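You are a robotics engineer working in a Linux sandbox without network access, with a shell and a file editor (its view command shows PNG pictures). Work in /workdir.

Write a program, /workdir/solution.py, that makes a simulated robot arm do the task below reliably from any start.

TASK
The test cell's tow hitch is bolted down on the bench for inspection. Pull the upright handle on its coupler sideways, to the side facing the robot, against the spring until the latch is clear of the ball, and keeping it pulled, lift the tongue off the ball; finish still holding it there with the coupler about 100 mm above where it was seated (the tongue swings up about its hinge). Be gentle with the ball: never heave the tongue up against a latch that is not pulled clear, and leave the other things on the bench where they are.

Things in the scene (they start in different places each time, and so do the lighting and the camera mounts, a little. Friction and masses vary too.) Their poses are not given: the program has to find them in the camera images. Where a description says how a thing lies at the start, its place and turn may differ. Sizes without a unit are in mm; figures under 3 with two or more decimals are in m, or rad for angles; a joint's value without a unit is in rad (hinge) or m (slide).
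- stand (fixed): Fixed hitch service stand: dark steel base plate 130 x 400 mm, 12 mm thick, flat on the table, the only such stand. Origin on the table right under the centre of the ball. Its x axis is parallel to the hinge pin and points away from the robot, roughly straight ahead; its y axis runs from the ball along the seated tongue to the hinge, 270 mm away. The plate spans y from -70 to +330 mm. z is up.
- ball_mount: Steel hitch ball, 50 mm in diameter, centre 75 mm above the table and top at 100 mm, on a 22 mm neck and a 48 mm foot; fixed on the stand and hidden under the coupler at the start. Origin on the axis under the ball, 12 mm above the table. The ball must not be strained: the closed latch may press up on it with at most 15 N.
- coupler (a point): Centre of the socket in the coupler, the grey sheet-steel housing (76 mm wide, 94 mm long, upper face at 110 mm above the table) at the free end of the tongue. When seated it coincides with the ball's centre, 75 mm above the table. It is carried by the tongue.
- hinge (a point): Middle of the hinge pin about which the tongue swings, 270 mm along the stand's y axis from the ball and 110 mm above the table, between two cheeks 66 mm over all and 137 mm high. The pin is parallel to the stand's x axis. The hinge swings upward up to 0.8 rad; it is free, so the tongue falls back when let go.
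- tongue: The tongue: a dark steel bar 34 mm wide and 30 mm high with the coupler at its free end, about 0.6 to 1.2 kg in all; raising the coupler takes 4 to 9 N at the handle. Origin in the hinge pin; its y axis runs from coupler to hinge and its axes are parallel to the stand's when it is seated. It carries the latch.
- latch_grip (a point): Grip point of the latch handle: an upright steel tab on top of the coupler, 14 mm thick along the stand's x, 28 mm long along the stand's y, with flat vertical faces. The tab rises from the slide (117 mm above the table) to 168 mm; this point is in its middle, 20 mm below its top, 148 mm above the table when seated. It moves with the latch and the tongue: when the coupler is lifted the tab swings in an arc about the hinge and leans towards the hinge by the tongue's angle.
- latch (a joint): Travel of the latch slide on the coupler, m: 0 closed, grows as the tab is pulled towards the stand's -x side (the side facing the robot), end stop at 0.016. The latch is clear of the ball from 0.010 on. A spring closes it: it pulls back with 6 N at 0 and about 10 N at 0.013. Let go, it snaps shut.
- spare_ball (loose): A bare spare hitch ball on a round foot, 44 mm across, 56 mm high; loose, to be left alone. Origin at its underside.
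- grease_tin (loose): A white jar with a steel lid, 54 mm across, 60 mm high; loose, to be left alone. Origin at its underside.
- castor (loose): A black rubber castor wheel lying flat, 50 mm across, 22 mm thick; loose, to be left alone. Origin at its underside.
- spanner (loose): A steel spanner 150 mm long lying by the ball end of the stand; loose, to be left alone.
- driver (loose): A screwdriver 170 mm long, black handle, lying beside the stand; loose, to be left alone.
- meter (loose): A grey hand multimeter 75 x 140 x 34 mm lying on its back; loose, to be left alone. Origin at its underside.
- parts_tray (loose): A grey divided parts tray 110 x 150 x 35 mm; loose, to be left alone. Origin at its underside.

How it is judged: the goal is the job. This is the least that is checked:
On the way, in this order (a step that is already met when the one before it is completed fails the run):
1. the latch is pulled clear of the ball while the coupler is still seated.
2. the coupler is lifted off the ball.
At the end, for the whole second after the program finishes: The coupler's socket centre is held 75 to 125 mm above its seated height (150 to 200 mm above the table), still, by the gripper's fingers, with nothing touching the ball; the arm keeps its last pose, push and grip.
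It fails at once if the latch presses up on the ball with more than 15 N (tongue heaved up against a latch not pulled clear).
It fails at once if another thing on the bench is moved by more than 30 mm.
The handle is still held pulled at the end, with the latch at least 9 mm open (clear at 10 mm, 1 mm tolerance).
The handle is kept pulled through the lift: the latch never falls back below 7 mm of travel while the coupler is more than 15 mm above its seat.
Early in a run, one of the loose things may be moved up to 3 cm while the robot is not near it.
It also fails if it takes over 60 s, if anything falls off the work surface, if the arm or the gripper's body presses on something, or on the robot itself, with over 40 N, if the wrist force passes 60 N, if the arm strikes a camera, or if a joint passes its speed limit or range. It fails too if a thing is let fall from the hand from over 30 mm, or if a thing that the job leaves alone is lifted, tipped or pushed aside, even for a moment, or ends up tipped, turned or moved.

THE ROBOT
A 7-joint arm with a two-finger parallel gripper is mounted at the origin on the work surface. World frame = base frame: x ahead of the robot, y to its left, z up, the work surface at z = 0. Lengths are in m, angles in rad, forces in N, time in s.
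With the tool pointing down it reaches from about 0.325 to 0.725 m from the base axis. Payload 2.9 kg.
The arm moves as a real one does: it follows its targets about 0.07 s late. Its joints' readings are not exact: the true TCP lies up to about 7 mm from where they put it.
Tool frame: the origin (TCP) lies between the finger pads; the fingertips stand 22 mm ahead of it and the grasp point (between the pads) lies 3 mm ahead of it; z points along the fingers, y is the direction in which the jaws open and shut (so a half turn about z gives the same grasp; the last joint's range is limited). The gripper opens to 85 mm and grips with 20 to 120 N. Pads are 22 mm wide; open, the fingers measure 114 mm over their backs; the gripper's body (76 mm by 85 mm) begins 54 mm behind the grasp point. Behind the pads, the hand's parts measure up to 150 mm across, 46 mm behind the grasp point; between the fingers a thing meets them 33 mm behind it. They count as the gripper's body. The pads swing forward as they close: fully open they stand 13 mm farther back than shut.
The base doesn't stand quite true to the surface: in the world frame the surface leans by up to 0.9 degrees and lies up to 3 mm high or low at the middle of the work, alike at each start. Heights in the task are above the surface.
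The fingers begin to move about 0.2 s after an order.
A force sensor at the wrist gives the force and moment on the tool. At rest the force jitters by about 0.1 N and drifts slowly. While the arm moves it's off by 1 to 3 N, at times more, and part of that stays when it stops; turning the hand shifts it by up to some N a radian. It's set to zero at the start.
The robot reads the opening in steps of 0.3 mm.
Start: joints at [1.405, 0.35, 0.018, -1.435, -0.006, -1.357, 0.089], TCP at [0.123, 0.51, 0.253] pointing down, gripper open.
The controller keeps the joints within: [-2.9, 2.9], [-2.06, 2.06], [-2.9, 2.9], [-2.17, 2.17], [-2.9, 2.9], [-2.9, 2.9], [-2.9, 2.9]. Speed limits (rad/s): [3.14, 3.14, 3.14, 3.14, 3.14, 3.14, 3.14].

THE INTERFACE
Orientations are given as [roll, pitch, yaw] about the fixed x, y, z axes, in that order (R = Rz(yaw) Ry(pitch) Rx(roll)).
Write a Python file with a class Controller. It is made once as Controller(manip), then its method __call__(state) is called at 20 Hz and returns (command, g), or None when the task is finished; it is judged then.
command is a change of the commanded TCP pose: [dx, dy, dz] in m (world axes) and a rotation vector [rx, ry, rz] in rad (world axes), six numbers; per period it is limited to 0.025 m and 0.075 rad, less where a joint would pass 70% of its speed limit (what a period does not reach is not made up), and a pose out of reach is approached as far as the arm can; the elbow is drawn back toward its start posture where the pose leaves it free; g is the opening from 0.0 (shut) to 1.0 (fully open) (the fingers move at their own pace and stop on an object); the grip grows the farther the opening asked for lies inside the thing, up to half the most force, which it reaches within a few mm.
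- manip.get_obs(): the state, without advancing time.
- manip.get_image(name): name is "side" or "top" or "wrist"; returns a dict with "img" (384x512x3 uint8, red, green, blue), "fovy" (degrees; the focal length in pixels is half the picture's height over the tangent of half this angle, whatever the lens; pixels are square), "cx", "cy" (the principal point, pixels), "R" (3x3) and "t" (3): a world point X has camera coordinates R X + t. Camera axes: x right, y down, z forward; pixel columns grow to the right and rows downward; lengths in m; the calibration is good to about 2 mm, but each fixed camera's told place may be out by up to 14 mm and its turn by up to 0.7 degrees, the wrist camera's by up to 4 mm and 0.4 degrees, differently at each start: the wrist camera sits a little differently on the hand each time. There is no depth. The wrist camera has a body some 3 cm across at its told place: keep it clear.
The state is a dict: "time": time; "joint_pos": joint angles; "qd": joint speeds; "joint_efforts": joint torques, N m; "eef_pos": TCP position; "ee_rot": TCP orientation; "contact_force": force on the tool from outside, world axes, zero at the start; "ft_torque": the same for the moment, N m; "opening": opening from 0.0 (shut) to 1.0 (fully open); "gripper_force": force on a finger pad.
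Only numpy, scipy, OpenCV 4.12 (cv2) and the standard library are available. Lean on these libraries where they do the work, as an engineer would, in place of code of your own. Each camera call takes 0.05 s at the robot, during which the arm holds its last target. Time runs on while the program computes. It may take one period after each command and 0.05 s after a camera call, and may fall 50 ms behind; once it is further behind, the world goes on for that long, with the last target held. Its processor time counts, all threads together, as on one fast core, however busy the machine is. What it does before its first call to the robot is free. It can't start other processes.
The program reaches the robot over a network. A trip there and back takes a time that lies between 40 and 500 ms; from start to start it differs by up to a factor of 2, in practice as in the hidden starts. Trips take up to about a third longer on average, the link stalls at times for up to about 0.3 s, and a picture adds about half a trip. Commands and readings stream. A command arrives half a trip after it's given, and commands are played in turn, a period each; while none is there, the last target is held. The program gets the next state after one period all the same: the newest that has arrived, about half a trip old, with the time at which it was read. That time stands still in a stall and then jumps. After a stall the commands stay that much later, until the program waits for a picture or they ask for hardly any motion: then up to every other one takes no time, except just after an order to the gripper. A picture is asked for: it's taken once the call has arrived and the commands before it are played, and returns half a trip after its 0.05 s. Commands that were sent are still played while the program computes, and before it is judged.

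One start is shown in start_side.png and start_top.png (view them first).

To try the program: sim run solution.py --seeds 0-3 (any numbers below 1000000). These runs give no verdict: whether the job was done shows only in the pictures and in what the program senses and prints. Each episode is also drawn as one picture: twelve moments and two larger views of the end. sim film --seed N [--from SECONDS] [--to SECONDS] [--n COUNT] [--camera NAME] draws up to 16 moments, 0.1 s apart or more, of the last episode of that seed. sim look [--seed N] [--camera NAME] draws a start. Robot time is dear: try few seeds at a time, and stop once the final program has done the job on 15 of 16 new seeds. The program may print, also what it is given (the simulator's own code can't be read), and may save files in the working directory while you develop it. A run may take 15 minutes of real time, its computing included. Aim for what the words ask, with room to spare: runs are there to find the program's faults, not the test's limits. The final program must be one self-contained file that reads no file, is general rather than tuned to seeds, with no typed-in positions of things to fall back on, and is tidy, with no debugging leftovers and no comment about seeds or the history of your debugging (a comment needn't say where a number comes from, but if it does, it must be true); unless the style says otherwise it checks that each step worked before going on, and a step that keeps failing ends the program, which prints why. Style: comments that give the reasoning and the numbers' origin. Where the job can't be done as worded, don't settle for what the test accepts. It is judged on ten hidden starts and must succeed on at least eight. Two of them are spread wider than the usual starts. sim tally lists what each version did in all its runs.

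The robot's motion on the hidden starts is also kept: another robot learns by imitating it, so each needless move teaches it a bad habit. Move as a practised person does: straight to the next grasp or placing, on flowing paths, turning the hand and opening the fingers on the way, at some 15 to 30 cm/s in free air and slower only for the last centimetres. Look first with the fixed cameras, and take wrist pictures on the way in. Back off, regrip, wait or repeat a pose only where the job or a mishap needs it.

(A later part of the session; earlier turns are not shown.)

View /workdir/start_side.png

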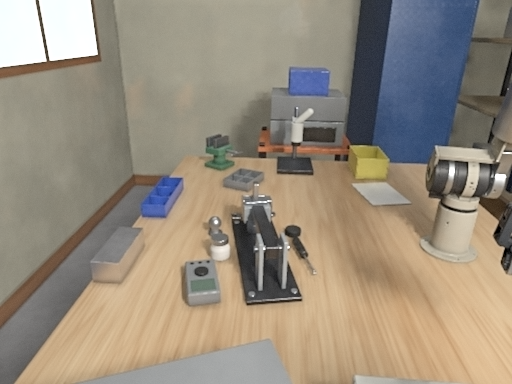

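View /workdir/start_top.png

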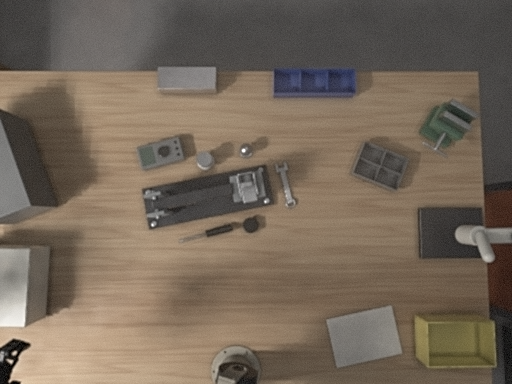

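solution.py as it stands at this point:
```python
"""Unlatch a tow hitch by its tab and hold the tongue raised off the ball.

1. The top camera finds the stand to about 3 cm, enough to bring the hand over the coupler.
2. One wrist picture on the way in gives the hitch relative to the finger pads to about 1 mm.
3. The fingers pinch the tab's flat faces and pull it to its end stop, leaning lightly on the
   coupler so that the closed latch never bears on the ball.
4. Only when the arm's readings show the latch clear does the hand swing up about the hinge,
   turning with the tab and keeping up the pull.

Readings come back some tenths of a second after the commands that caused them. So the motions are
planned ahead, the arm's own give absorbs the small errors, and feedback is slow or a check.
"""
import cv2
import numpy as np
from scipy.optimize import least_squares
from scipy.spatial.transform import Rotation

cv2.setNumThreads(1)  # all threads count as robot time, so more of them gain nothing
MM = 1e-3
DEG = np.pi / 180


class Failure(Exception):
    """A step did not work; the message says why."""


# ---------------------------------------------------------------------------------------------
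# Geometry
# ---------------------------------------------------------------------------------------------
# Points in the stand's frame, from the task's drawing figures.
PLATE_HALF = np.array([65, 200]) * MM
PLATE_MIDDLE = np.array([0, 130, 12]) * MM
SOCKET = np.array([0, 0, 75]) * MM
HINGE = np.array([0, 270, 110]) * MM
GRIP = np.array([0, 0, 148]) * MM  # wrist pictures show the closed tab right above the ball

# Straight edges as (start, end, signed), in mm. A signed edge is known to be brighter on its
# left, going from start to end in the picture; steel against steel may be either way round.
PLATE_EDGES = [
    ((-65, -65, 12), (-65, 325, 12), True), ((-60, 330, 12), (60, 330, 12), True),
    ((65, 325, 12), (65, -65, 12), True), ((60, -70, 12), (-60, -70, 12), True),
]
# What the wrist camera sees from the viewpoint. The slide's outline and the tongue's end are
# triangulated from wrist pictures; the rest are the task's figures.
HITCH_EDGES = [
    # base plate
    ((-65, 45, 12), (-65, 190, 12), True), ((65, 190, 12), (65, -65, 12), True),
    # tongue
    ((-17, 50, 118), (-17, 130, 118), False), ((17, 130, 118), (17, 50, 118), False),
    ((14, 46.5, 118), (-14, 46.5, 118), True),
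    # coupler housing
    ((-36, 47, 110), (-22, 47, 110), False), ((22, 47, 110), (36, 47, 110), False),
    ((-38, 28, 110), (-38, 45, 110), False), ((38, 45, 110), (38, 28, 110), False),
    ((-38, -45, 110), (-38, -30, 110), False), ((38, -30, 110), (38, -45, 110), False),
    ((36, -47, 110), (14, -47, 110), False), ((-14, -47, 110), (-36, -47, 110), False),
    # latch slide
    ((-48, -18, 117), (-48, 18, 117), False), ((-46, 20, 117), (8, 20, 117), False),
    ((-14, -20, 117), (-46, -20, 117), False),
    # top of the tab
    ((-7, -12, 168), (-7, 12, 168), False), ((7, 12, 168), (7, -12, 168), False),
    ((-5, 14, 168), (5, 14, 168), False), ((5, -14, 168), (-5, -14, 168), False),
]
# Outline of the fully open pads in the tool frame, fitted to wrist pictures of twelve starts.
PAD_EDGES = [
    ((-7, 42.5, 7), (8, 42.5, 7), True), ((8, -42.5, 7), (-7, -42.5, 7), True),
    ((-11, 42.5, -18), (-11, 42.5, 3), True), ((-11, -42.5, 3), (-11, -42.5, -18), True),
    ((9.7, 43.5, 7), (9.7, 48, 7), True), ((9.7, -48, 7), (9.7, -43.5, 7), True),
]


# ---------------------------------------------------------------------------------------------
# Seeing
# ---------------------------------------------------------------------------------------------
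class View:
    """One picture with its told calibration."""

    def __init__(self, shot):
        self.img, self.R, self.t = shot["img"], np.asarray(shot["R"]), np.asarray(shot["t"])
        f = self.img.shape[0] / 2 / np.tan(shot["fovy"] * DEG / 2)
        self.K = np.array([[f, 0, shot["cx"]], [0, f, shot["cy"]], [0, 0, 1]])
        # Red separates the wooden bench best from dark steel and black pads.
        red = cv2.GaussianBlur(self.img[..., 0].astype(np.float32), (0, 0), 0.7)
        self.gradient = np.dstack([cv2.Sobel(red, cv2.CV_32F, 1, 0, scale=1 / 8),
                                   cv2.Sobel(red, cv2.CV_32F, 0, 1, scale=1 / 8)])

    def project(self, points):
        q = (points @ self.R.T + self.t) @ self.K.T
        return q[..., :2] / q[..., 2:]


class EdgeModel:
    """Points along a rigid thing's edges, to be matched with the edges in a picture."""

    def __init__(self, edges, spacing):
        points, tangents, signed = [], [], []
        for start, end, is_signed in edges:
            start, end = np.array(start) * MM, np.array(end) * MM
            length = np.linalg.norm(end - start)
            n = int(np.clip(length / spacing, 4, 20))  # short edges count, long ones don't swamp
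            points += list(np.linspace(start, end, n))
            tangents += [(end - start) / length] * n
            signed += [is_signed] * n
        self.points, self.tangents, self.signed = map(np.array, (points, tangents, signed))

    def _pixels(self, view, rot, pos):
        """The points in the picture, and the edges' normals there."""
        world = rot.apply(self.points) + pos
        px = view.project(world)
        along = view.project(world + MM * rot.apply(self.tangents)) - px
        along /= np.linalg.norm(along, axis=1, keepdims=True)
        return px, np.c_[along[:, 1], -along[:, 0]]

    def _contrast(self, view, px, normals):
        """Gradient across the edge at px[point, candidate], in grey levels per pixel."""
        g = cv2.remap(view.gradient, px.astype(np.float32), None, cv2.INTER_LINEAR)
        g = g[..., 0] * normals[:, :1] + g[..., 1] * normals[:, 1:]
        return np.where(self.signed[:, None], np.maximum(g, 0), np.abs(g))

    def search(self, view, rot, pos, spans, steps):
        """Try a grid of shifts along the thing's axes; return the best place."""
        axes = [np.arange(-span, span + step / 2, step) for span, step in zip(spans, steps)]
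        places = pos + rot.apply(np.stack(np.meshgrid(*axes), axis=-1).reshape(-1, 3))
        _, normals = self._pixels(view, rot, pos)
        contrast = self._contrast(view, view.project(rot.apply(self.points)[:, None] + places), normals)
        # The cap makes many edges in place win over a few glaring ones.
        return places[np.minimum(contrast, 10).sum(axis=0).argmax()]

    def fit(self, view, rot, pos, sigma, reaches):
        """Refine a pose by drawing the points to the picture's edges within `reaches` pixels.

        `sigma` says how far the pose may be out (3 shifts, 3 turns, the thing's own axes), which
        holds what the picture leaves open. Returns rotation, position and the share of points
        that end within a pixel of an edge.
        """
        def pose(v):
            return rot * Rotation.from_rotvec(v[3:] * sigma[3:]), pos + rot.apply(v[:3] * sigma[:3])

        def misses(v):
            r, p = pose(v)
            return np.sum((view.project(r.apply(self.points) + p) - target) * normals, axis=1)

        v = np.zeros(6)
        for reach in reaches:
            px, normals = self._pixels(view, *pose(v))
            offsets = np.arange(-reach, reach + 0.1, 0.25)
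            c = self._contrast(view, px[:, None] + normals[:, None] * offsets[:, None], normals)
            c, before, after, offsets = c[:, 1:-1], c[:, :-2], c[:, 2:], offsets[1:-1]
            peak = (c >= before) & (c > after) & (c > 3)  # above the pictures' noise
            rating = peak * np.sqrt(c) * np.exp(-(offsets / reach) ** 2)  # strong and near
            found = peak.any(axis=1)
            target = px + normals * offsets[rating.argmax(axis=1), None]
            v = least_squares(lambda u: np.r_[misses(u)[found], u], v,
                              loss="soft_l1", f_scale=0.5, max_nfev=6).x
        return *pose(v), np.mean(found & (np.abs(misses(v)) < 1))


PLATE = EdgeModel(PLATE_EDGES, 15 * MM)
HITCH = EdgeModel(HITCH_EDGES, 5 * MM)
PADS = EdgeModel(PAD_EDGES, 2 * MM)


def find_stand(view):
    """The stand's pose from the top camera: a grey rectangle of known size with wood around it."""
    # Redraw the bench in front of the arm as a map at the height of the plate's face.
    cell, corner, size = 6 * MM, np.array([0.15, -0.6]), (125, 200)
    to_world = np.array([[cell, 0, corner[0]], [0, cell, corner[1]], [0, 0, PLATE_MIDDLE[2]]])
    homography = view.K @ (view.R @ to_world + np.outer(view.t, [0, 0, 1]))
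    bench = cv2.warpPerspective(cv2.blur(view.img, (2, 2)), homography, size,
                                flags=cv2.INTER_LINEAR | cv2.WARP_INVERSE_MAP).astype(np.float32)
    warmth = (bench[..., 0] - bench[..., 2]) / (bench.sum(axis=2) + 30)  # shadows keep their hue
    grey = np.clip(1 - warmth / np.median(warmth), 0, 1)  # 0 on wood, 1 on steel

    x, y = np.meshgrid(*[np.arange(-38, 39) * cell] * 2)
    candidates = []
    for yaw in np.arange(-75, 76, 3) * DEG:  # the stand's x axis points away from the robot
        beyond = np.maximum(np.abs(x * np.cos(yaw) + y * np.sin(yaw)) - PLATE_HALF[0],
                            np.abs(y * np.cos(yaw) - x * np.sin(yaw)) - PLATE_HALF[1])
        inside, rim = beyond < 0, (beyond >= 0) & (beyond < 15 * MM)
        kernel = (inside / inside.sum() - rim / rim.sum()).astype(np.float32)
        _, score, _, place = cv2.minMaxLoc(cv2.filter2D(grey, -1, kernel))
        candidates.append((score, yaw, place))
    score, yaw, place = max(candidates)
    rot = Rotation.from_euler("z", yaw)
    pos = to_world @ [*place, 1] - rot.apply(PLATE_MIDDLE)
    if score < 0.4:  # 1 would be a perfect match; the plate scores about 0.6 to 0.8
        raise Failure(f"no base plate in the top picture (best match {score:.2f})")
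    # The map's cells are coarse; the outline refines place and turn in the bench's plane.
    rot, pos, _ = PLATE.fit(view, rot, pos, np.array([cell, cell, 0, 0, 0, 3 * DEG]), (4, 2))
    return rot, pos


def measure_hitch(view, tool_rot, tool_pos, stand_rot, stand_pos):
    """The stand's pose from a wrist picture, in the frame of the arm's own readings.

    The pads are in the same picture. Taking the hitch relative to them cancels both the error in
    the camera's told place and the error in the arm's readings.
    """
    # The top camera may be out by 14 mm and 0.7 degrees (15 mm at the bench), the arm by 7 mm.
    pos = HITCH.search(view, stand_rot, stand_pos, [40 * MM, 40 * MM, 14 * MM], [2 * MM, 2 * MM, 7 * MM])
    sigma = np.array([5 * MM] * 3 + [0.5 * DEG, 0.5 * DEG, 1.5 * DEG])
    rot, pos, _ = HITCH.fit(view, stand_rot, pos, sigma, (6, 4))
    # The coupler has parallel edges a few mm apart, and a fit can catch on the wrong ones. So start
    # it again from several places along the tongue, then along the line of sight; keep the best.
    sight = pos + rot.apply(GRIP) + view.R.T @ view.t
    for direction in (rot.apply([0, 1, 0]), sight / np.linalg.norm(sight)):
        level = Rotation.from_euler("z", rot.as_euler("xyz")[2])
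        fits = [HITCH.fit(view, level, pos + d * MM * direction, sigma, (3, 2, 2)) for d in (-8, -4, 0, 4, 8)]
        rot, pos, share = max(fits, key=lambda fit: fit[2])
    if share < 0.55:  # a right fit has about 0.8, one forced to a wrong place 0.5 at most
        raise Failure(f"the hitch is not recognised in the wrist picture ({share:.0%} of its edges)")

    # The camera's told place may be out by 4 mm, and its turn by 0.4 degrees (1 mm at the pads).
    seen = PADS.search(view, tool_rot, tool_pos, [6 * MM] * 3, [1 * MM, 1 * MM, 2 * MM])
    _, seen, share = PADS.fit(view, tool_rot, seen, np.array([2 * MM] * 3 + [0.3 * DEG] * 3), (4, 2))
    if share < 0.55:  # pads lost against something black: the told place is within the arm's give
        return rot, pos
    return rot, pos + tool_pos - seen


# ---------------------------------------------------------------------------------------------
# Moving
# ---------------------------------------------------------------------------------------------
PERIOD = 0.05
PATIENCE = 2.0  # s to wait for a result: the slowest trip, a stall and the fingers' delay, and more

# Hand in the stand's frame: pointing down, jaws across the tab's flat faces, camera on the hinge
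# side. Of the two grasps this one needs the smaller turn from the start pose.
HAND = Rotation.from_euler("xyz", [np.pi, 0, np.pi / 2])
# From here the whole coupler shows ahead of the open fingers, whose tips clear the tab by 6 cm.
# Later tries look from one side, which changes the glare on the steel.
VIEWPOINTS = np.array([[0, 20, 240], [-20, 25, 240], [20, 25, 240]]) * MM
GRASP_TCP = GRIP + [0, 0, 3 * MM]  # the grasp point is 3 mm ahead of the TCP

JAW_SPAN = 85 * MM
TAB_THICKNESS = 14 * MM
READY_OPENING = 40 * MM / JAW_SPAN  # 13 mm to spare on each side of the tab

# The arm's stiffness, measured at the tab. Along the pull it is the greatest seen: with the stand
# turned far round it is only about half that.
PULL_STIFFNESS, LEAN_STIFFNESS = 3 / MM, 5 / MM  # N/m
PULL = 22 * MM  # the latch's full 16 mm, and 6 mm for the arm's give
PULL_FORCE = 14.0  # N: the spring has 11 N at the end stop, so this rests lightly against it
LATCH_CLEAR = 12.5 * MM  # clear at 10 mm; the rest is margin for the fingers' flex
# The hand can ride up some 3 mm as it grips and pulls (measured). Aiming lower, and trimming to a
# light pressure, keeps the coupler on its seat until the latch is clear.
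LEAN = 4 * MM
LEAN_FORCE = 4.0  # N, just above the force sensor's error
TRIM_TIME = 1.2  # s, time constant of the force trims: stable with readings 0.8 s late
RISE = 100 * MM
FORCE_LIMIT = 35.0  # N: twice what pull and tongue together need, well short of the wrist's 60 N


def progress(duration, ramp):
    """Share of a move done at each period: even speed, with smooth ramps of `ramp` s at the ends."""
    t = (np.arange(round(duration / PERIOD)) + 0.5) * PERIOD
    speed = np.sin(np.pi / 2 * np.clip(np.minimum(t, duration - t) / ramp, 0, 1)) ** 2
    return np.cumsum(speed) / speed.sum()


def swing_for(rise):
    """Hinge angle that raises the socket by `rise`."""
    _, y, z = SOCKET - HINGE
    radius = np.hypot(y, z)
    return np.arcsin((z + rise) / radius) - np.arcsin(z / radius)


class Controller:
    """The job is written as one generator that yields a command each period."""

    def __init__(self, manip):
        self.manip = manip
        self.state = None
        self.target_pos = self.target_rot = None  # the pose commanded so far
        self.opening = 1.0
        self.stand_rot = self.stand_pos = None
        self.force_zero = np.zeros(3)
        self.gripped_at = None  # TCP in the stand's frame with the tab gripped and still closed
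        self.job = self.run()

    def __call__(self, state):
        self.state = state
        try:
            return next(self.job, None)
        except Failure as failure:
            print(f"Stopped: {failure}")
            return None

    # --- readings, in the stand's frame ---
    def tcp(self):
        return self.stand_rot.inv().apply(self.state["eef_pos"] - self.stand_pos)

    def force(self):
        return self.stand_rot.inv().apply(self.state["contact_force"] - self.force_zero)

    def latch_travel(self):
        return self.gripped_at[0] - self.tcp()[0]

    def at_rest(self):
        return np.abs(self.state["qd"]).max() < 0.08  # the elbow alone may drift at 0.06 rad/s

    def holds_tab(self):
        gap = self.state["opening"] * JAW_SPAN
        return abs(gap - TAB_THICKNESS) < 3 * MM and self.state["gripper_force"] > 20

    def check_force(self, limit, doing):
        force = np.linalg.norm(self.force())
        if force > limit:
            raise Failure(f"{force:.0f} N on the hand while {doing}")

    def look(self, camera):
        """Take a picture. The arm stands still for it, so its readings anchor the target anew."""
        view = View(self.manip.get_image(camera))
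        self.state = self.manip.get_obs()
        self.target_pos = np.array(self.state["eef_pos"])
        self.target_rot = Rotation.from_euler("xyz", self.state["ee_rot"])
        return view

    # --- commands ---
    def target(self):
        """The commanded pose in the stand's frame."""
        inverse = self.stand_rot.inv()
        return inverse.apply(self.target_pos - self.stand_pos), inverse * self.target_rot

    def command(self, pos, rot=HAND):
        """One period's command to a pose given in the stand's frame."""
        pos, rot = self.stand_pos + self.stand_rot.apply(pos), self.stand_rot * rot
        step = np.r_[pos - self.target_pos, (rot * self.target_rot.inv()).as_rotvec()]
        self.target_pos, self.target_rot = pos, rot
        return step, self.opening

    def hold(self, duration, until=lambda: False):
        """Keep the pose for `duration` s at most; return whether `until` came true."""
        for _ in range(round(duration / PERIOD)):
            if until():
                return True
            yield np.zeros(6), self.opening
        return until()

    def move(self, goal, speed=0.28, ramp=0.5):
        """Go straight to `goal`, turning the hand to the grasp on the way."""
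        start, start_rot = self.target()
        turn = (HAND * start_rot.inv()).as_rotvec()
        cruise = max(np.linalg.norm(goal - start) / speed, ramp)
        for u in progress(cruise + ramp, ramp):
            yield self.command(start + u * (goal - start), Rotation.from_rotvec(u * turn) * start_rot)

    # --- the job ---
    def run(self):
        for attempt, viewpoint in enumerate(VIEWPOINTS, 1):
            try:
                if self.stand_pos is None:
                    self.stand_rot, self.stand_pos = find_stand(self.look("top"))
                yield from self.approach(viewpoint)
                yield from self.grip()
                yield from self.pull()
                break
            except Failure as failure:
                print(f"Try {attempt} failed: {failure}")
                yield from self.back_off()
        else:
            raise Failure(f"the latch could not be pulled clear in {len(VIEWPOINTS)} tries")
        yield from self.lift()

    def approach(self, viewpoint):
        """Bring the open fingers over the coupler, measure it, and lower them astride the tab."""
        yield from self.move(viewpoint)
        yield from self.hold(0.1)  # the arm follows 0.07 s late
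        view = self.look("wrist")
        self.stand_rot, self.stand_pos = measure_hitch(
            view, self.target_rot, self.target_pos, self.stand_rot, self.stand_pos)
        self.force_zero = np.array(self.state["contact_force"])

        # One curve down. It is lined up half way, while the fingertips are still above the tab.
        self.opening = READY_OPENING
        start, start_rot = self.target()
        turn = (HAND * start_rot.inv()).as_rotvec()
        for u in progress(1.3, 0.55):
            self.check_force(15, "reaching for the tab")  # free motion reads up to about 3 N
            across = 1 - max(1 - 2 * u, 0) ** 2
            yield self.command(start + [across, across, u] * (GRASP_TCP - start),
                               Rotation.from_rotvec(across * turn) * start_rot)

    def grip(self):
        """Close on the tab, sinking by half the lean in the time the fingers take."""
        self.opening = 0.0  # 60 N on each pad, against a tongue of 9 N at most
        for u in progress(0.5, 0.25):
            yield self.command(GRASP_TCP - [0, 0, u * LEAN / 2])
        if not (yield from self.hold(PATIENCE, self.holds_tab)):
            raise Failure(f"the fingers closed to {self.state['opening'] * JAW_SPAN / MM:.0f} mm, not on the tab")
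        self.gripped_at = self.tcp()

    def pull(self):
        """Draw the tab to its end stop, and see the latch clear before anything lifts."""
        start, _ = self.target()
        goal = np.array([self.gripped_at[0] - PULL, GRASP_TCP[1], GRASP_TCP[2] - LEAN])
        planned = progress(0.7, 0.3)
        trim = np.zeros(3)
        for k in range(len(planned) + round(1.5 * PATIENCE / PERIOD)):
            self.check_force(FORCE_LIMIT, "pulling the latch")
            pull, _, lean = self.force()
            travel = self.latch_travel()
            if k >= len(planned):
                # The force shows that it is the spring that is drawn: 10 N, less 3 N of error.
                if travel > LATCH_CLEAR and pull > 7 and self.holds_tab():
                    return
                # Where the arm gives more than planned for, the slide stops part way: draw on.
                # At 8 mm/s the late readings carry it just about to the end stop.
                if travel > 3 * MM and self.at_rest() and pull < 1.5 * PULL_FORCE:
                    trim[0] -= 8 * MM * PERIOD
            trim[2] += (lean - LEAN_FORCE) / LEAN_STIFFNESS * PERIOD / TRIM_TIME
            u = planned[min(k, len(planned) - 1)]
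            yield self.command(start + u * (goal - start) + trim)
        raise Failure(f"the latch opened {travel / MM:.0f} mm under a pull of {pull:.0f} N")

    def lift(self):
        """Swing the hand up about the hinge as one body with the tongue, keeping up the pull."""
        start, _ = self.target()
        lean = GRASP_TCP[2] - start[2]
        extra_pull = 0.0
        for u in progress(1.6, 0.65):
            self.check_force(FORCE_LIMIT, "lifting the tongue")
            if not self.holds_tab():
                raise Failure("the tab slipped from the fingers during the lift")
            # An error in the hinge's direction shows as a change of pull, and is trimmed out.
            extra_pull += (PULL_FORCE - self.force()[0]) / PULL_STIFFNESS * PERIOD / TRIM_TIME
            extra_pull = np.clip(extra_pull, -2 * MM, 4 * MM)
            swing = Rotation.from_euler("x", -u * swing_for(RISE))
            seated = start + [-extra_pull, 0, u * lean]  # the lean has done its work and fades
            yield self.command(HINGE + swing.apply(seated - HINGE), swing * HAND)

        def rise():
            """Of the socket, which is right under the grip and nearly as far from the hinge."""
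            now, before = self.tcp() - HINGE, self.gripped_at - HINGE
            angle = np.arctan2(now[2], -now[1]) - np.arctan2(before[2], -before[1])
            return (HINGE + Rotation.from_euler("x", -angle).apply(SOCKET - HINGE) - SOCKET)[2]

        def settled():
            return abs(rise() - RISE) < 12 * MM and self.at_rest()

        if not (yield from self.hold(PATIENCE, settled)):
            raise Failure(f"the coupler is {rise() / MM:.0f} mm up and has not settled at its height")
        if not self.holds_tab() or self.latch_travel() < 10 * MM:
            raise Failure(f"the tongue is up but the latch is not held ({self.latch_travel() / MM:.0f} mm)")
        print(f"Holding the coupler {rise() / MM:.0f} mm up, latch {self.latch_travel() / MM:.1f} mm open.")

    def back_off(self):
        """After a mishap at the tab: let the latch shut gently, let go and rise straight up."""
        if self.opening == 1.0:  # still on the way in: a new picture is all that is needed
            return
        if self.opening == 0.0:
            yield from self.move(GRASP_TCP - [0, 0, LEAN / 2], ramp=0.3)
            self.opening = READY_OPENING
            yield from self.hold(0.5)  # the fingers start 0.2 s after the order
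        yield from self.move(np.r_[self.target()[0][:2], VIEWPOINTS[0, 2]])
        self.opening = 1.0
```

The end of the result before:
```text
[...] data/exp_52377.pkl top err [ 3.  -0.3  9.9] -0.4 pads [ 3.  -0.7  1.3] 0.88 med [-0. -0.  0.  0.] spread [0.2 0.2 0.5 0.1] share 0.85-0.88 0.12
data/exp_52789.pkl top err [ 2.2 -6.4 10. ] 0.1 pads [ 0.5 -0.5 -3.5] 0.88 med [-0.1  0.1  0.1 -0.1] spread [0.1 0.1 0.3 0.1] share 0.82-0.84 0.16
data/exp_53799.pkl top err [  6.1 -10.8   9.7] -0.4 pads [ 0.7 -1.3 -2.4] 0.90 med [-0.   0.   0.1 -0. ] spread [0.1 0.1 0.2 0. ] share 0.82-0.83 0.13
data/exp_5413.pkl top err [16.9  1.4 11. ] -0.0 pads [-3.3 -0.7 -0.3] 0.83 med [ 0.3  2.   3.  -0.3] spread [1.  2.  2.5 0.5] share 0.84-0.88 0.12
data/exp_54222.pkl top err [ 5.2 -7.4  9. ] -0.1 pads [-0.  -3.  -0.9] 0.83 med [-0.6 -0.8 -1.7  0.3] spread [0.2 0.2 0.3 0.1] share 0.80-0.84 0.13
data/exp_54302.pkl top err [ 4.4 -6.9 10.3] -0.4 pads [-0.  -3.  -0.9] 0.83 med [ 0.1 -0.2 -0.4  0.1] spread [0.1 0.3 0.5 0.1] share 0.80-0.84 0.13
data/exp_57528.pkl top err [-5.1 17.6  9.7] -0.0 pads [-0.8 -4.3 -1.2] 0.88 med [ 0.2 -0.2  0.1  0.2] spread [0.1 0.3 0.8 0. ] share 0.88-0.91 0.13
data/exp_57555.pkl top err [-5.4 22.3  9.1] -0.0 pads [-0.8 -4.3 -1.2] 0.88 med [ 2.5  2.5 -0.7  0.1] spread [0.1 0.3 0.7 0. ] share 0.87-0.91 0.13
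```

```bash
cd /workdir; python3 - <<'E'
s=open('solution.py').read()
a='''            travel = self.latch_travel()
'''
assert s.count(a)==1
s=s.replace(a,a+'''            if lean < -HEAVE_LIMIT:
                raise Failure(f"the hand drew up with {-lean:.0f} N before the latch was clear")
''')
s=s.replace('''TRIM_TIME = 1.2''','''HEAVE_LIMIT = 12.0  # N: less the lightest tongue's 4 N, that is about half the ball's 15 N
TRIM_TIME = 1.2''')
s=s.replace("FORCE_LIMIT = 35.0  # N: twice what pull and tongue together need, well short of the wrist's 60 N","FORCE_LIMIT = 38.0  # N: the job takes up to about 25 N, and the wrist stands 60 N")
s=s.replace("to about 1 mm.","to about 2 mm.")
open('solution.py','w').write(s)
E
sed -n '185,420p' solution.py; sim run solution.py --seeds 100-107
```

```text
    if score < 0.4:  # 1 would be a perfect match; the plate scores about 0.6 to 0.8
        raise Failure(f"no base plate in the top picture (best match {score:.2f})")
    # The map's cells are coarse; the outline refines place and turn in the bench's plane.
    rot, pos, _ = PLATE.fit(view, rot, pos, np.array([cell, cell, 0, 0, 0, 3 * DEG]), (4, 2))
    return rot, pos


def measure_hitch(view, tool_rot, tool_pos, stand_rot, stand_pos):
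    """The stand's pose from a wrist picture, in the frame of the arm's own readings.

    The pads are in the same picture. Taking the hitch relative to them cancels both the error in
    the camera's told place and the error in the arm's readings.
    """
    # The top camera may be out by 14 mm and 0.7 degrees (15 mm at the bench), the arm by 7 mm.
    pos = HITCH.search(view, stand_rot, stand_pos, [40 * MM, 40 * MM, 14 * MM], [2 * MM, 2 * MM, 7 * MM])
    sigma = np.array([5 * MM] * 3 + [0.5 * DEG, 0.5 * DEG, 1.5 * DEG])
    rot, pos, _ = HITCH.fit(view, stand_rot, pos, sigma, (6, 4))
    # The coupler has parallel edges a few mm apart, and a fit can catch on the wrong ones. So start
    # it again from several places along the tongue, then along the line of sight; keep the best.
    sight = pos + rot.apply(GRIP) + view.R.T @ view.t
    for direction in (rot.apply([0, 1, 0]), sight / np.linalg.norm(sight)):
        level = Rotation.from_euler("z", rot.as_euler("xyz")[2])
        fits = [HITCH.fit(view, level, pos + d * MM * direction, sigma, (3, 2, 2)) for d in (-8, -4, 0, 4, 8)]
        rot, pos, share = max(fits, key=lambda fit: fit[2])
    if share < 0.55:  # a right fit has about 0.8, one forced to a wrong place 0.5 at most
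        raise Failure(f"the hitch is not recognised in the wrist picture ({share:.0%} of its edges)")

    # The camera's told place may be out by 4 mm, and its turn by 0.4 degrees (1 mm at the pads).
    seen = PADS.search(view, tool_rot, tool_pos, [6 * MM] * 3, [1 * MM, 1 * MM, 2 * MM])
    _, seen, share = PADS.fit(view, tool_rot, seen, np.array([2 * MM] * 3 + [0.3 * DEG] * 3), (4, 2))
    if share < 0.55:  # pads lost against something black: the told place is within the arm's give
        return rot, pos
    return rot, pos + tool_pos - seen


# ---------------------------------------------------------------------------------------------
# Moving
# ---------------------------------------------------------------------------------------------
PERIOD = 0.05
PATIENCE = 2.0  # s to wait for a result: the slowest trip, a stall and the fingers' delay, and more

# Hand in the stand's frame: pointing down, jaws across the tab's flat faces, camera on the hinge
# side. Of the two grasps this one needs the smaller turn from the start pose.
HAND = Rotation.from_euler("xyz", [np.pi, 0, np.pi / 2])
# From here the whole coupler shows ahead of the open fingers, whose tips clear the tab by 6 cm.
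# Later tries look from one side, which changes the glare on the steel.
VIEWPOINTS = np.array([[0, 20, 240], [-20, 25, 240], [20, 25, 240]]) * MM
GRASP_TCP = GRIP + [0, 0, 3 * MM]  # the grasp point is 3 mm ahead of the TCP

JAW_SPAN = 85 * MM
TAB_THICKNESS = 14 * MM
READY_OPENING = 40 * MM / JAW_SPAN  # 13 mm to spare on each side of the tab

# The arm's stiffness, measured at the tab. Along the pull it is the greatest seen: with the stand
# turned far round it is only about half that.
PULL_STIFFNESS, LEAN_STIFFNESS = 3 / MM, 5 / MM  # N/m
PULL = 22 * MM  # the latch's full 16 mm, and 6 mm for the arm's give
PULL_FORCE = 14.0  # N: the spring has 11 N at the end stop, so this rests lightly against it
LATCH_CLEAR = 12.5 * MM  # clear at 10 mm; the rest is margin for the fingers' flex
# The hand can ride up some 3 mm as it grips and pulls (measured). Aiming lower, and trimming to a
# light pressure, keeps the coupler on its seat until the latch is clear.
LEAN = 4 * MM
LEAN_FORCE = 4.0  # N, just above the force sensor's error
HEAVE_LIMIT = 12.0  # N: less the lightest tongue's 4 N, that is about half the ball's 15 N
TRIM_TIME = 1.2  # s, time constant of the force trims: stable with readings 0.8 s late
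RISE = 100 * MM
FORCE_LIMIT = 38.0  # N: the job takes up to about 25 N, and the wrist stands 60 N


def progress(duration, ramp):
    """Share of a move done at each period: even speed, with smooth ramps of `ramp` s at the ends."""
    t = (np.arange(round(duration / PERIOD)) + 0.5) * PERIOD
    speed = np.sin(np.pi / 2 * np.clip(np.minimum(t, duration - t) / ramp, 0, 1)) ** 2
    return np.cumsum(speed) / speed.sum()


def swing_for(rise):
    """Hinge angle that raises the socket by `rise`."""
    _, y, z = SOCKET - HINGE
    radius = np.hypot(y, z)
    return np.arcsin((z + rise) / radius) - np.arcsin(z / radius)


class Controller:
    """The job is written as one generator that yields a command each period."""

    def __init__(self, manip):
        self.manip = manip
        self.state = None
        self.target_pos = self.target_rot = None  # the pose commanded so far
        self.opening = 1.0
        self.stand_rot = self.stand_pos = None
        self.force_zero = np.zeros(3)
        self.gripped_at = None  # TCP in the stand's frame with the tab gripped and still closed
        self.job = self.run()

    def __call__(self, state):
        self.state = state
        try:
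            return next(self.job, None)
        except Failure as failure:
            print(f"Stopped: {failure}")
            return None

    # --- readings, in the stand's frame ---
    def tcp(self):
        return self.stand_rot.inv().apply(self.state["eef_pos"] - self.stand_pos)

    def force(self):
        return self.stand_rot.inv().apply(self.state["contact_force"] - self.force_zero)

    def latch_travel(self):
        return self.gripped_at[0] - self.tcp()[0]

    def at_rest(self):
        return np.abs(self.state["qd"]).max() < 0.08  # the elbow alone may drift at 0.06 rad/s

    def holds_tab(self):
        gap = self.state["opening"] * JAW_SPAN
        return abs(gap - TAB_THICKNESS) < 3 * MM and self.state["gripper_force"] > 20

    def check_force(self, limit, doing):
        force = np.linalg.norm(self.force())
        if force > limit:
            raise Failure(f"{force:.0f} N on the hand while {doing}")

    def look(self, camera):
        """Take a picture. The arm stands still for it, so its readings anchor the target anew."""
        view = View(self.manip.get_image(camera))
        self.state = self.manip.get_obs()
        self.target_pos = np.array(self.state["eef_pos"])
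        self.target_rot = Rotation.from_euler("xyz", self.state["ee_rot"])
        return view

    # --- commands ---
    def target(self):
        """The commanded pose in the stand's frame."""
        inverse = self.stand_rot.inv()
        return inverse.apply(self.target_pos - self.stand_pos), inverse * self.target_rot

    def command(self, pos, rot=HAND):
        """One period's command to a pose given in the stand's frame."""
        pos, rot = self.stand_pos + self.stand_rot.apply(pos), self.stand_rot * rot
        step = np.r_[pos - self.target_pos, (rot * self.target_rot.inv()).as_rotvec()]
        self.target_pos, self.target_rot = pos, rot
        return step, self.opening

    def hold(self, duration, until=lambda: False):
        """Keep the pose for `duration` s at most; return whether `until` came true."""
        for _ in range(round(duration / PERIOD)):
            if until():
                return True
            yield np.zeros(6), self.opening
        return until()

    def move(self, goal, speed=0.28, ramp=0.5):
        """Go straight to `goal`, turning the hand to the grasp on the way."""
        start, start_rot = self.target()
        turn = (HAND * start_rot.inv()).as_rotvec()
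        cruise = max(np.linalg.norm(goal - start) / speed, ramp)
        for u in progress(cruise + ramp, ramp):
            yield self.command(start + u * (goal - start), Rotation.from_rotvec(u * turn) * start_rot)

    # --- the job ---
    def run(self):
        for attempt, viewpoint in enumerate(VIEWPOINTS, 1):
            try:
                if self.stand_pos is None:
                    self.stand_rot, self.stand_pos = find_stand(self.look("top"))
                yield from self.approach(viewpoint)
                yield from self.grip()
                yield from self.pull()
                break
            except Failure as failure:
                print(f"Try {attempt} failed: {failure}")
                yield from self.back_off()
        else:
            raise Failure(f"the latch could not be pulled clear in {len(VIEWPOINTS)} tries")
        yield from self.lift()

    def approach(self, viewpoint):
        """Bring the open fingers over the coupler, measure it, and lower them astride the tab."""
        yield from self.move(viewpoint)
        yield from self.hold(0.1)  # the arm follows 0.07 s late
        view = self.look("wrist")
        self.stand_rot, self.stand_pos = measure_hitch(
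            view, self.target_rot, self.target_pos, self.stand_rot, self.stand_pos)
        self.force_zero = np.array(self.state["contact_force"])

        # One curve down. It is lined up half way, while the fingertips are still above the tab.
        self.opening = READY_OPENING
        start, start_rot = self.target()
        turn = (HAND * start_rot.inv()).as_rotvec()
        for u in progress(1.3, 0.55):
            self.check_force(15, "reaching for the tab")  # free motion reads up to about 3 N
            across = 1 - max(1 - 2 * u, 0) ** 2
            yield self.command(start + [across, across, u] * (GRASP_TCP - start),
                               Rotation.from_rotvec(across * turn) * start_rot)

    def grip(self):
        """Close on the tab, sinking by half the lean in the time the fingers take."""
        self.opening = 0.0  # 60 N on each pad, against a tongue of 9 N at most
        for u in progress(0.5, 0.25):
            yield self.command(GRASP_TCP - [0, 0, u * LEAN / 2])
        if not (yield from self.hold(PATIENCE, self.holds_tab)):
            raise Failure(f"the fingers closed to {self.state['opening'] * JAW_SPAN / MM:.0f} mm, not on the tab")
        self.gripped_at = self.tcp()

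    def pull(self):
        """Draw the tab to its end stop, and see the latch clear before anything lifts."""
        start, _ = self.target()
        goal = np.array([self.gripped_at[0] - PULL, GRASP_TCP[1], GRASP_TCP[2] - LEAN])
        planned = progress(0.7, 0.3)
        trim = np.zeros(3)
        for k in range(len(planned) + round(1.5 * PATIENCE / PERIOD)):
            self.check_force(FORCE_LIMIT, "pulling the latch")
            pull, _, lean = self.force()
            travel = self.latch_travel()
            if lean < -HEAVE_LIMIT:
                raise Failure(f"the hand drew up with {-lean:.0f} N before the latch was clear")
            if k >= len(planned):
                # The force shows that it is the spring that is drawn: 10 N, less 3 N of error.
                if travel > LATCH_CLEAR and pull > 7 and self.holds_tab():
                    return
                # Where the arm gives more than planned for, the slide stops part way: draw on.
                # At 8 mm/s the late readings carry it just about to the end stop.
                if travel > 3 * MM and self.at_rest() and pull < 1.5 * PULL_FORCE:
                    trim[0] -= 8 * MM * PERIOD
            trim[2] += (lean - LEAN_FORCE) / LEAN_STIFFNESS * PERIOD / TRIM_TIME
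            u = planned[min(k, len(planned) - 1)]
            yield self.command(start + u * (goal - start) + trim)
        raise Failure(f"the latch opened {travel / MM:.0f} mm under a pull of {pull:.0f} N")

    def lift(self):
        """Swing the hand up about the hinge as one body with the tongue, keeping up the pull."""
        start, _ = self.target()
seed 100: ran (11.02 s, 0.28 s of it while the program computed)
  peaks (forces smoothed over 0.04 s; joint_speed as a share of its limit): {'wrist_N': 19.71, 'joint_speed': 0.29}
  printed:
    Holding the coupler 98 mm up, latch 16.7 mm open.
seed 101: ran (11.15 s, 0.31 s of it while the program computed)
  peaks (forces smoothed over 0.04 s; joint_speed as a share of its limit): {'wrist_N': 22.99, 'joint_speed': 0.28}
  printed:
    Holding the coupler 100 mm up, latch 17.0 mm open.
seed 102: ran (9.67 s, 0.29 s of it while the program computed)
  peaks (forces smoothed over 0.04 s; joint_speed as a share of its limit): {'wrist_N': 22.19, 'joint_speed': 0.22}
  printed:
    Holding the coupler 98 mm up, latch 15.8 mm open.
seed 103: ran (10.67 s, 0.27 s of it while the program computed)
  peaks (forces smoothed over 0.04 s; joint_speed as a share of its limit): {'wrist_N': 15.93, 'joint_speed': 0.34}
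  printed:
    Holding the coupler 102 mm up, latch 15.9 mm open.
seed 104: ran (10.47 s, 0.28 s of it while the program computed)
  peaks (forces smoothed over 0.04 s; joint_speed as a share of its limit): {'wrist_N': 25.21, 'joint_speed': 0.22}
  printed:
    Holding the coupler 99 mm up, latch 15.9 mm open.
seed 105: ran (10.1 s, 0.28 s of it while the program computed)
  peaks (forces smoothed over 0.04 s; joint_speed as a share of its limit): {'wrist_N': 21.72, 'joint_speed': 0.24}
  printed:
    Holding the coupler 98 mm up, latch 16.4 mm open.
seed 106: ran (11.02 s, 0.27 s of it while the program computed)
  peaks (forces smoothed over 0.04 s; joint_speed as a share of its limit): {'wrist_N': 17.13, 'joint_speed': 0.3}
  printed:
    Holding the coupler 102 mm up, latch 17.1 mm open.
seed 107: ran (10.05 s, 0.23 s of it while the program computed)
  peaks (forces smoothed over 0.04 s; joint_speed as a share of its limit): {'wrist_N': 21.31, 'joint_speed': 0.32}
  printed:
    Holding the coupler 100 mm up, latch 16.4 mm open.
seed 100 drawn, picture: /workdir/pics/film_21_100.png
seed 101 drawn, picture: /workdir/pics/film_21_101.png
seed 102 drawn, picture: /workdir/pics/film_21_102.png
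seed 103 drawn, picture: /workdir/pics/film_21_103.png
seed 104 drawn, picture: /workdir/pics/film_21_104.png
seed 105 drawn, picture: /workdir/pics/film_21_105.png
seed 106 drawn, picture: /workdir/pics/film_21_106.png
seed 107 drawn, picture: /workdir/pics/film_21_107.png
8 run
```

```bash
cd /workdir; sim run solution.py --seeds 108-115 | grep -v drawn; python3 -c "
import cv2,numpy as np,glob
im=[cv2.resize(cv2.imread(glob.glob(f'pics/film_*_{s}.png')[0])[675:],(800,300),interpolation=cv2.INTER_AREA) for s in range(100,116)]
cv2.imwrite('m0.png',np.vstack([np.hstack(im[i*2:i*2+2]) for i in range(4)]))
cv2.imwrite('m1.png',np.vstack([np.hstack(im[i*2:i*2+2]) for i in range(4,8)]))"; sim tally
```

View /workdir/m0.png

View /workdir/m1.png

```text
seed 108: ran (10.18 s, 0.25 s of it while the program computed)
  peaks (forces smoothed over 0.04 s; joint_speed as a share of its limit): {'wrist_N': 19.92, 'joint_speed': 0.29}
  printed:
    Holding the coupler 100 mm up, latch 16.4 mm open.
seed 109: ran (10.3 s, 0.27 s of it while the program computed)
  peaks (forces smoothed over 0.04 s; joint_speed as a share of its limit): {'wrist_N': 26.76, 'joint_speed': 0.27}
  printed:
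    Holding the coupler 99 mm up, latch 15.4 mm open.
seed 110: ran (9.78 s, 0.27 s of it while the program computed)
  peaks (forces smoothed over 0.04 s; joint_speed as a share of its limit): {'wrist_N': 20.04, 'joint_speed': 0.31}
  printed:
    Holding the coupler 100 mm up, latch 16.3 mm open.
seed 111: ran (11.18 s, 0.27 s of it while the program computed)
  peaks (forces smoothed over 0.04 s; joint_speed as a share of its limit): {'wrist_N': 17.31, 'joint_speed': 0.32}
  printed:
    Holding the coupler 101 mm up, latch 16.5 mm open.
seed 112: ran (10.14 s, 0.27 s of it while the program computed)
  peaks (forces smoothed over 0.04 s; joint_speed as a share of its limit): {'wrist_N': 22.44, 'joint_speed': 0.23}
  printed:
    Holding the coupler 99 mm up, latch 15.4 mm open.
seed 113: ran (10.57 s, 0.33 s of it while the program computed)
  peaks (forces smoothed over 0.04 s; joint_speed as a share of its limit): {'wrist_N': 19.16, 'joint_speed': 0.33}
  printed:
    Holding the coupler 99 mm up, latch 16.4 mm open.
seed 114: ran (10.07 s, 0.25 s of it while the program computed)
  peaks (forces smoothed over 0.04 s; joint_speed as a share of its limit): {'wrist_N': 16.02, 'joint_speed': 0.36}
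  printed:
    Holding the coupler 103 mm up, latch 17.1 mm open.
seed 115: ran (10.43 s, 0.24 s of it while the program computed)
  peaks (forces smoothed over 0.04 s; joint_speed as a share of its limit): {'wrist_N': 15.87, 'joint_speed': 0.33}
  printed:
    Holding the coupler 104 mm up, latch 16.3 mm open.
8 run
version 1, dev/probe.py: 1 runs, on seeds 0; peak wrist force 1 N, highest fall 0 mm, largest shift of a thing to be left alone 0 mm
version 2, dev/survey.py: 2 runs, on seeds 0-1; peak wrist force 2 N, highest fall 0 mm, largest shift of a thing to be left alone 0 mm
version 3, dev/exp.py: 1 runs, on seeds 2; peak wrist force 25 N, highest fall 0 mm, largest shift of a thing to be left alone 0 mm
version 4, dev/logged.py: 3 runs, on seeds 3-5; peak wrist force 22 N, highest fall 0 mm, largest shift of a thing to be left alone 0 mm
version 5, dev/logged.py: 3 runs, on seeds 6,8,11; peak wrist force 22 N, highest fall 0 mm, largest shift of a thing to be left alone 0 mm
version 6, dev/fault.py: 1 runs, on seeds 1; peak wrist force 23 N, highest fall 0 mm, largest shift of a thing to be left alone 0 mm
version 7, dev/logged.py: 1 runs, on seeds 8; peak wrist force 17 N, highest fall 0 mm, largest shift of a thing to be left alone 0 mm
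version 8, dev/fault.py: 1 runs, on seeds 1; peak wrist force 23 N, highest fall 0 mm, largest shift of a thing to be left alone 0 mm
version 9, solution.py as it stands: 16 runs, on seeds 100-115; peak wrist force 27 N, highest fall 0 mm, largest shift of a thing to be left alone 0 mm
```

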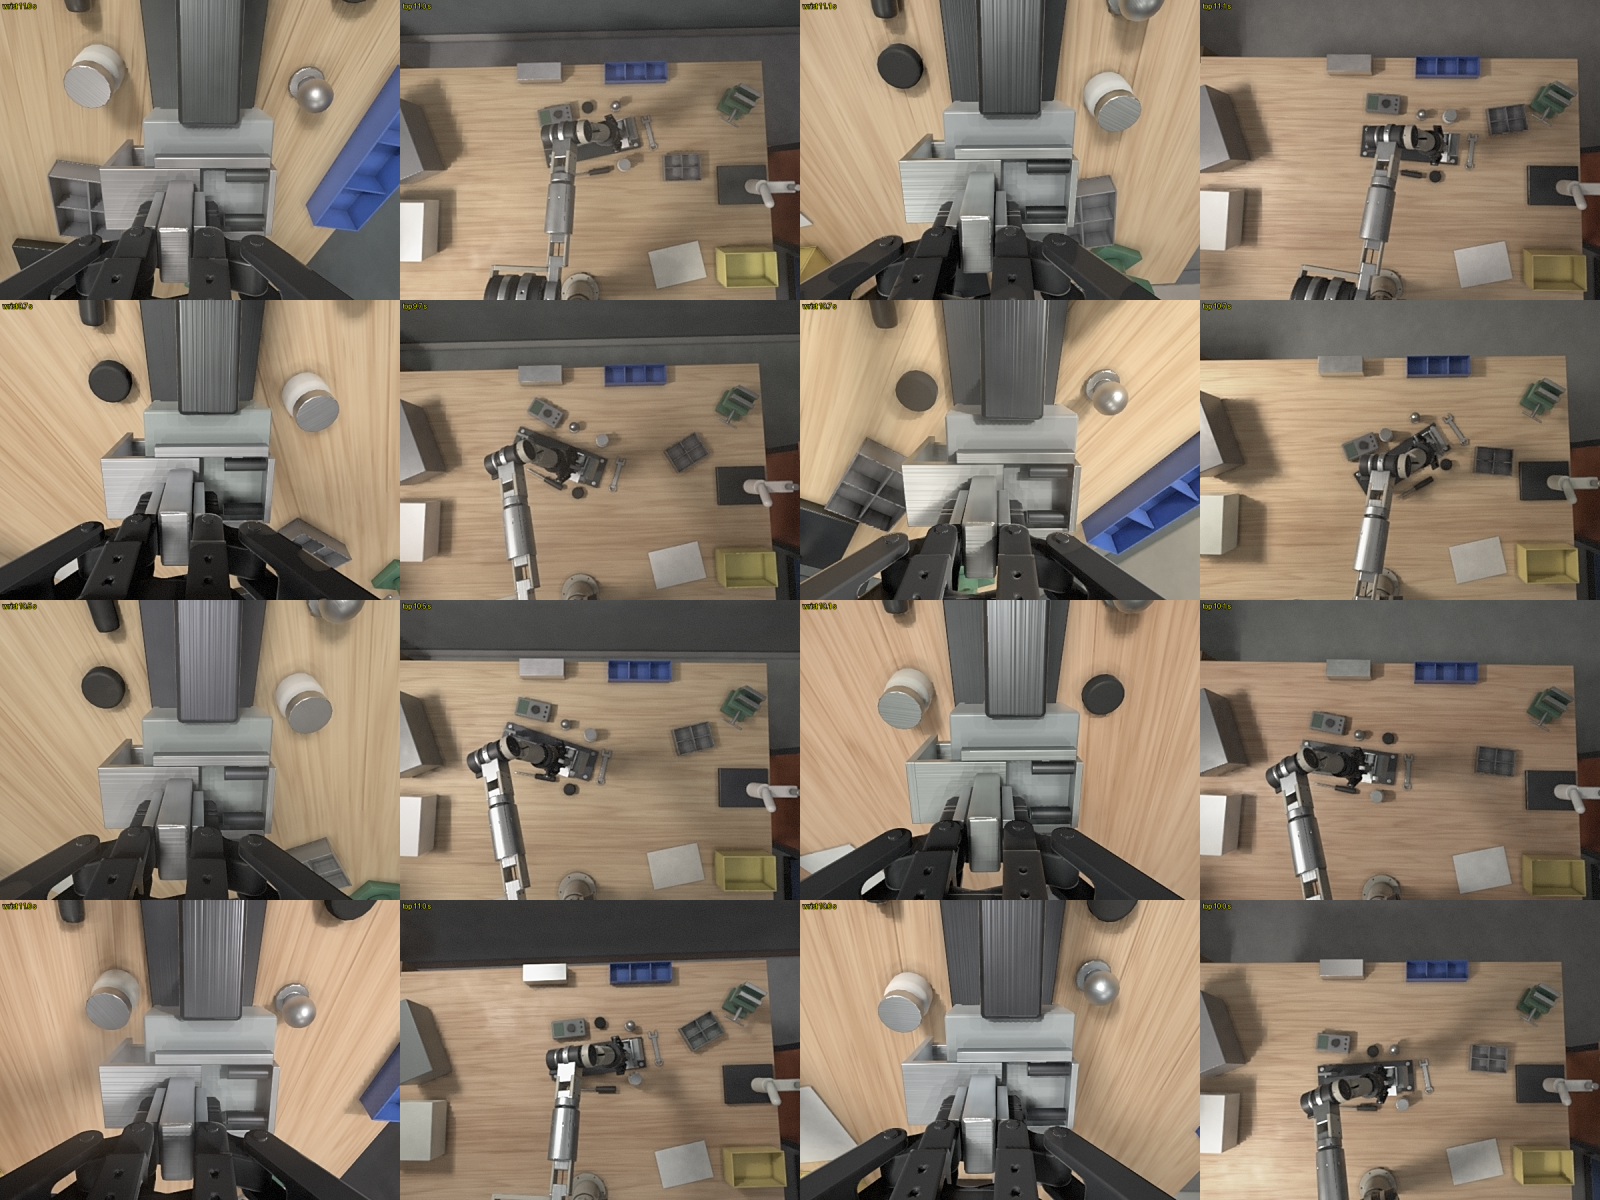

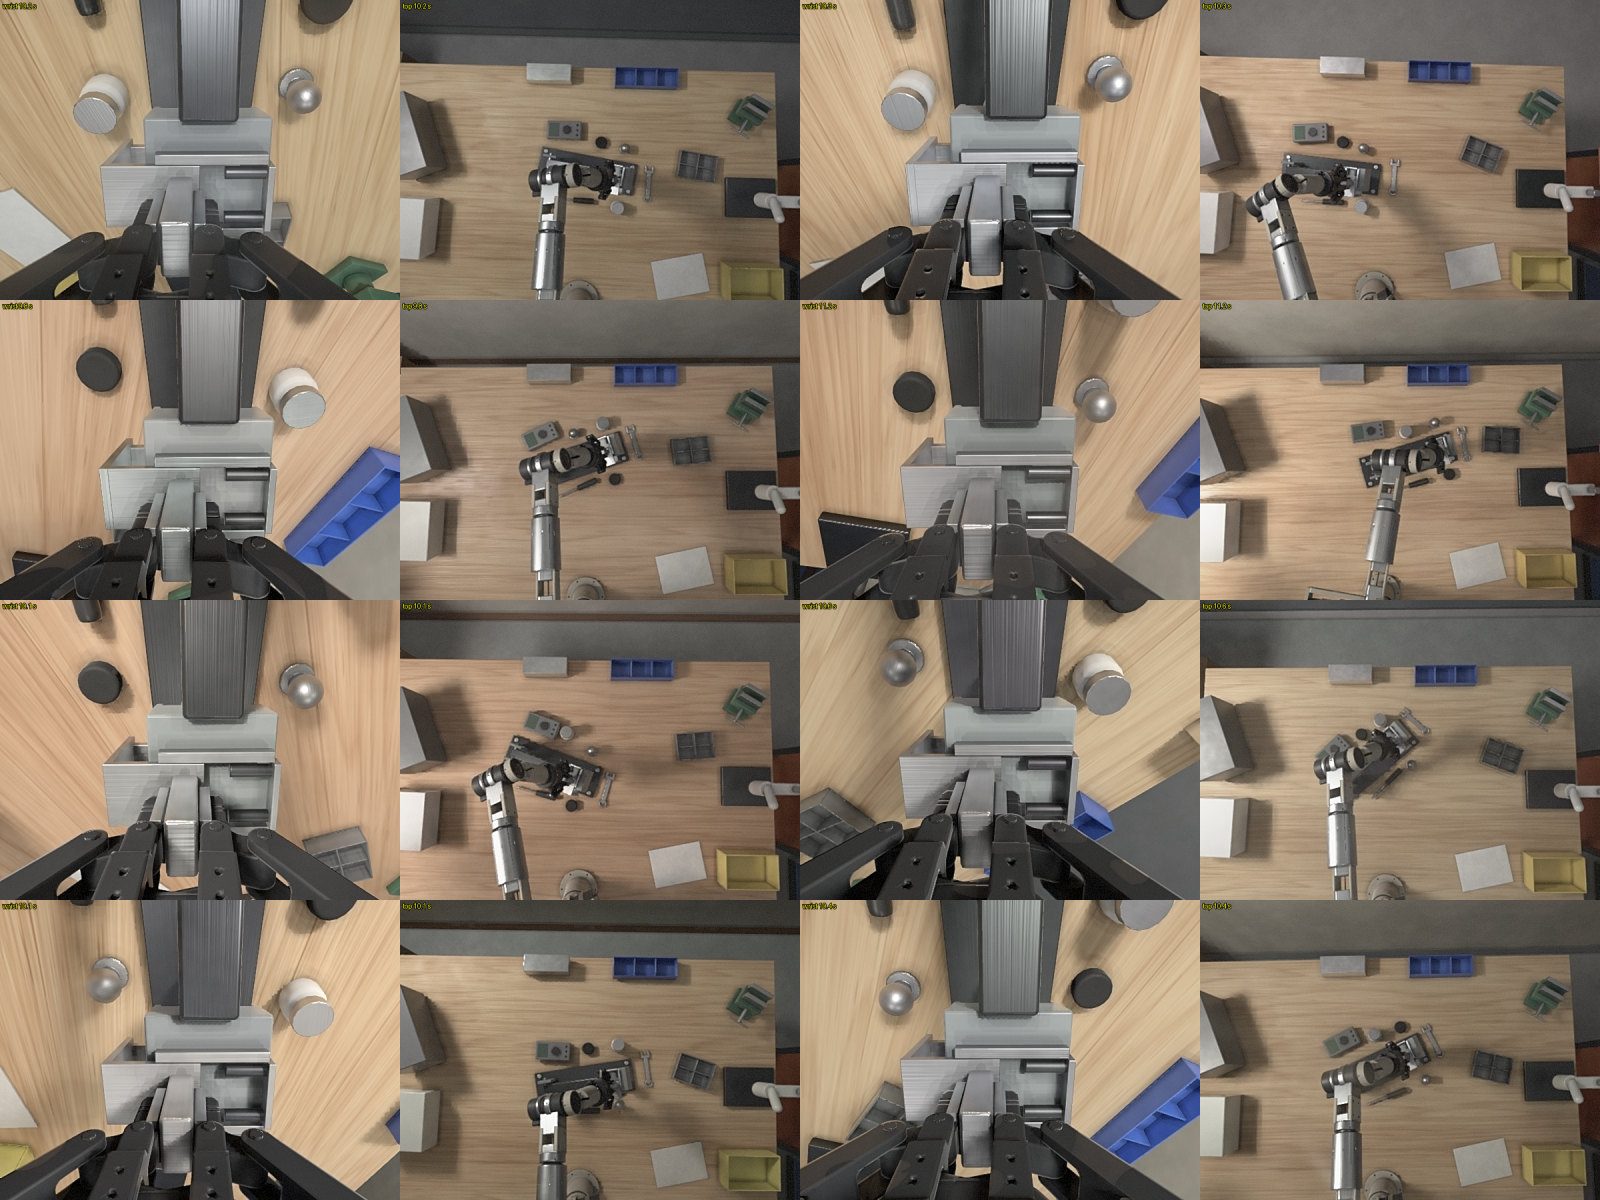

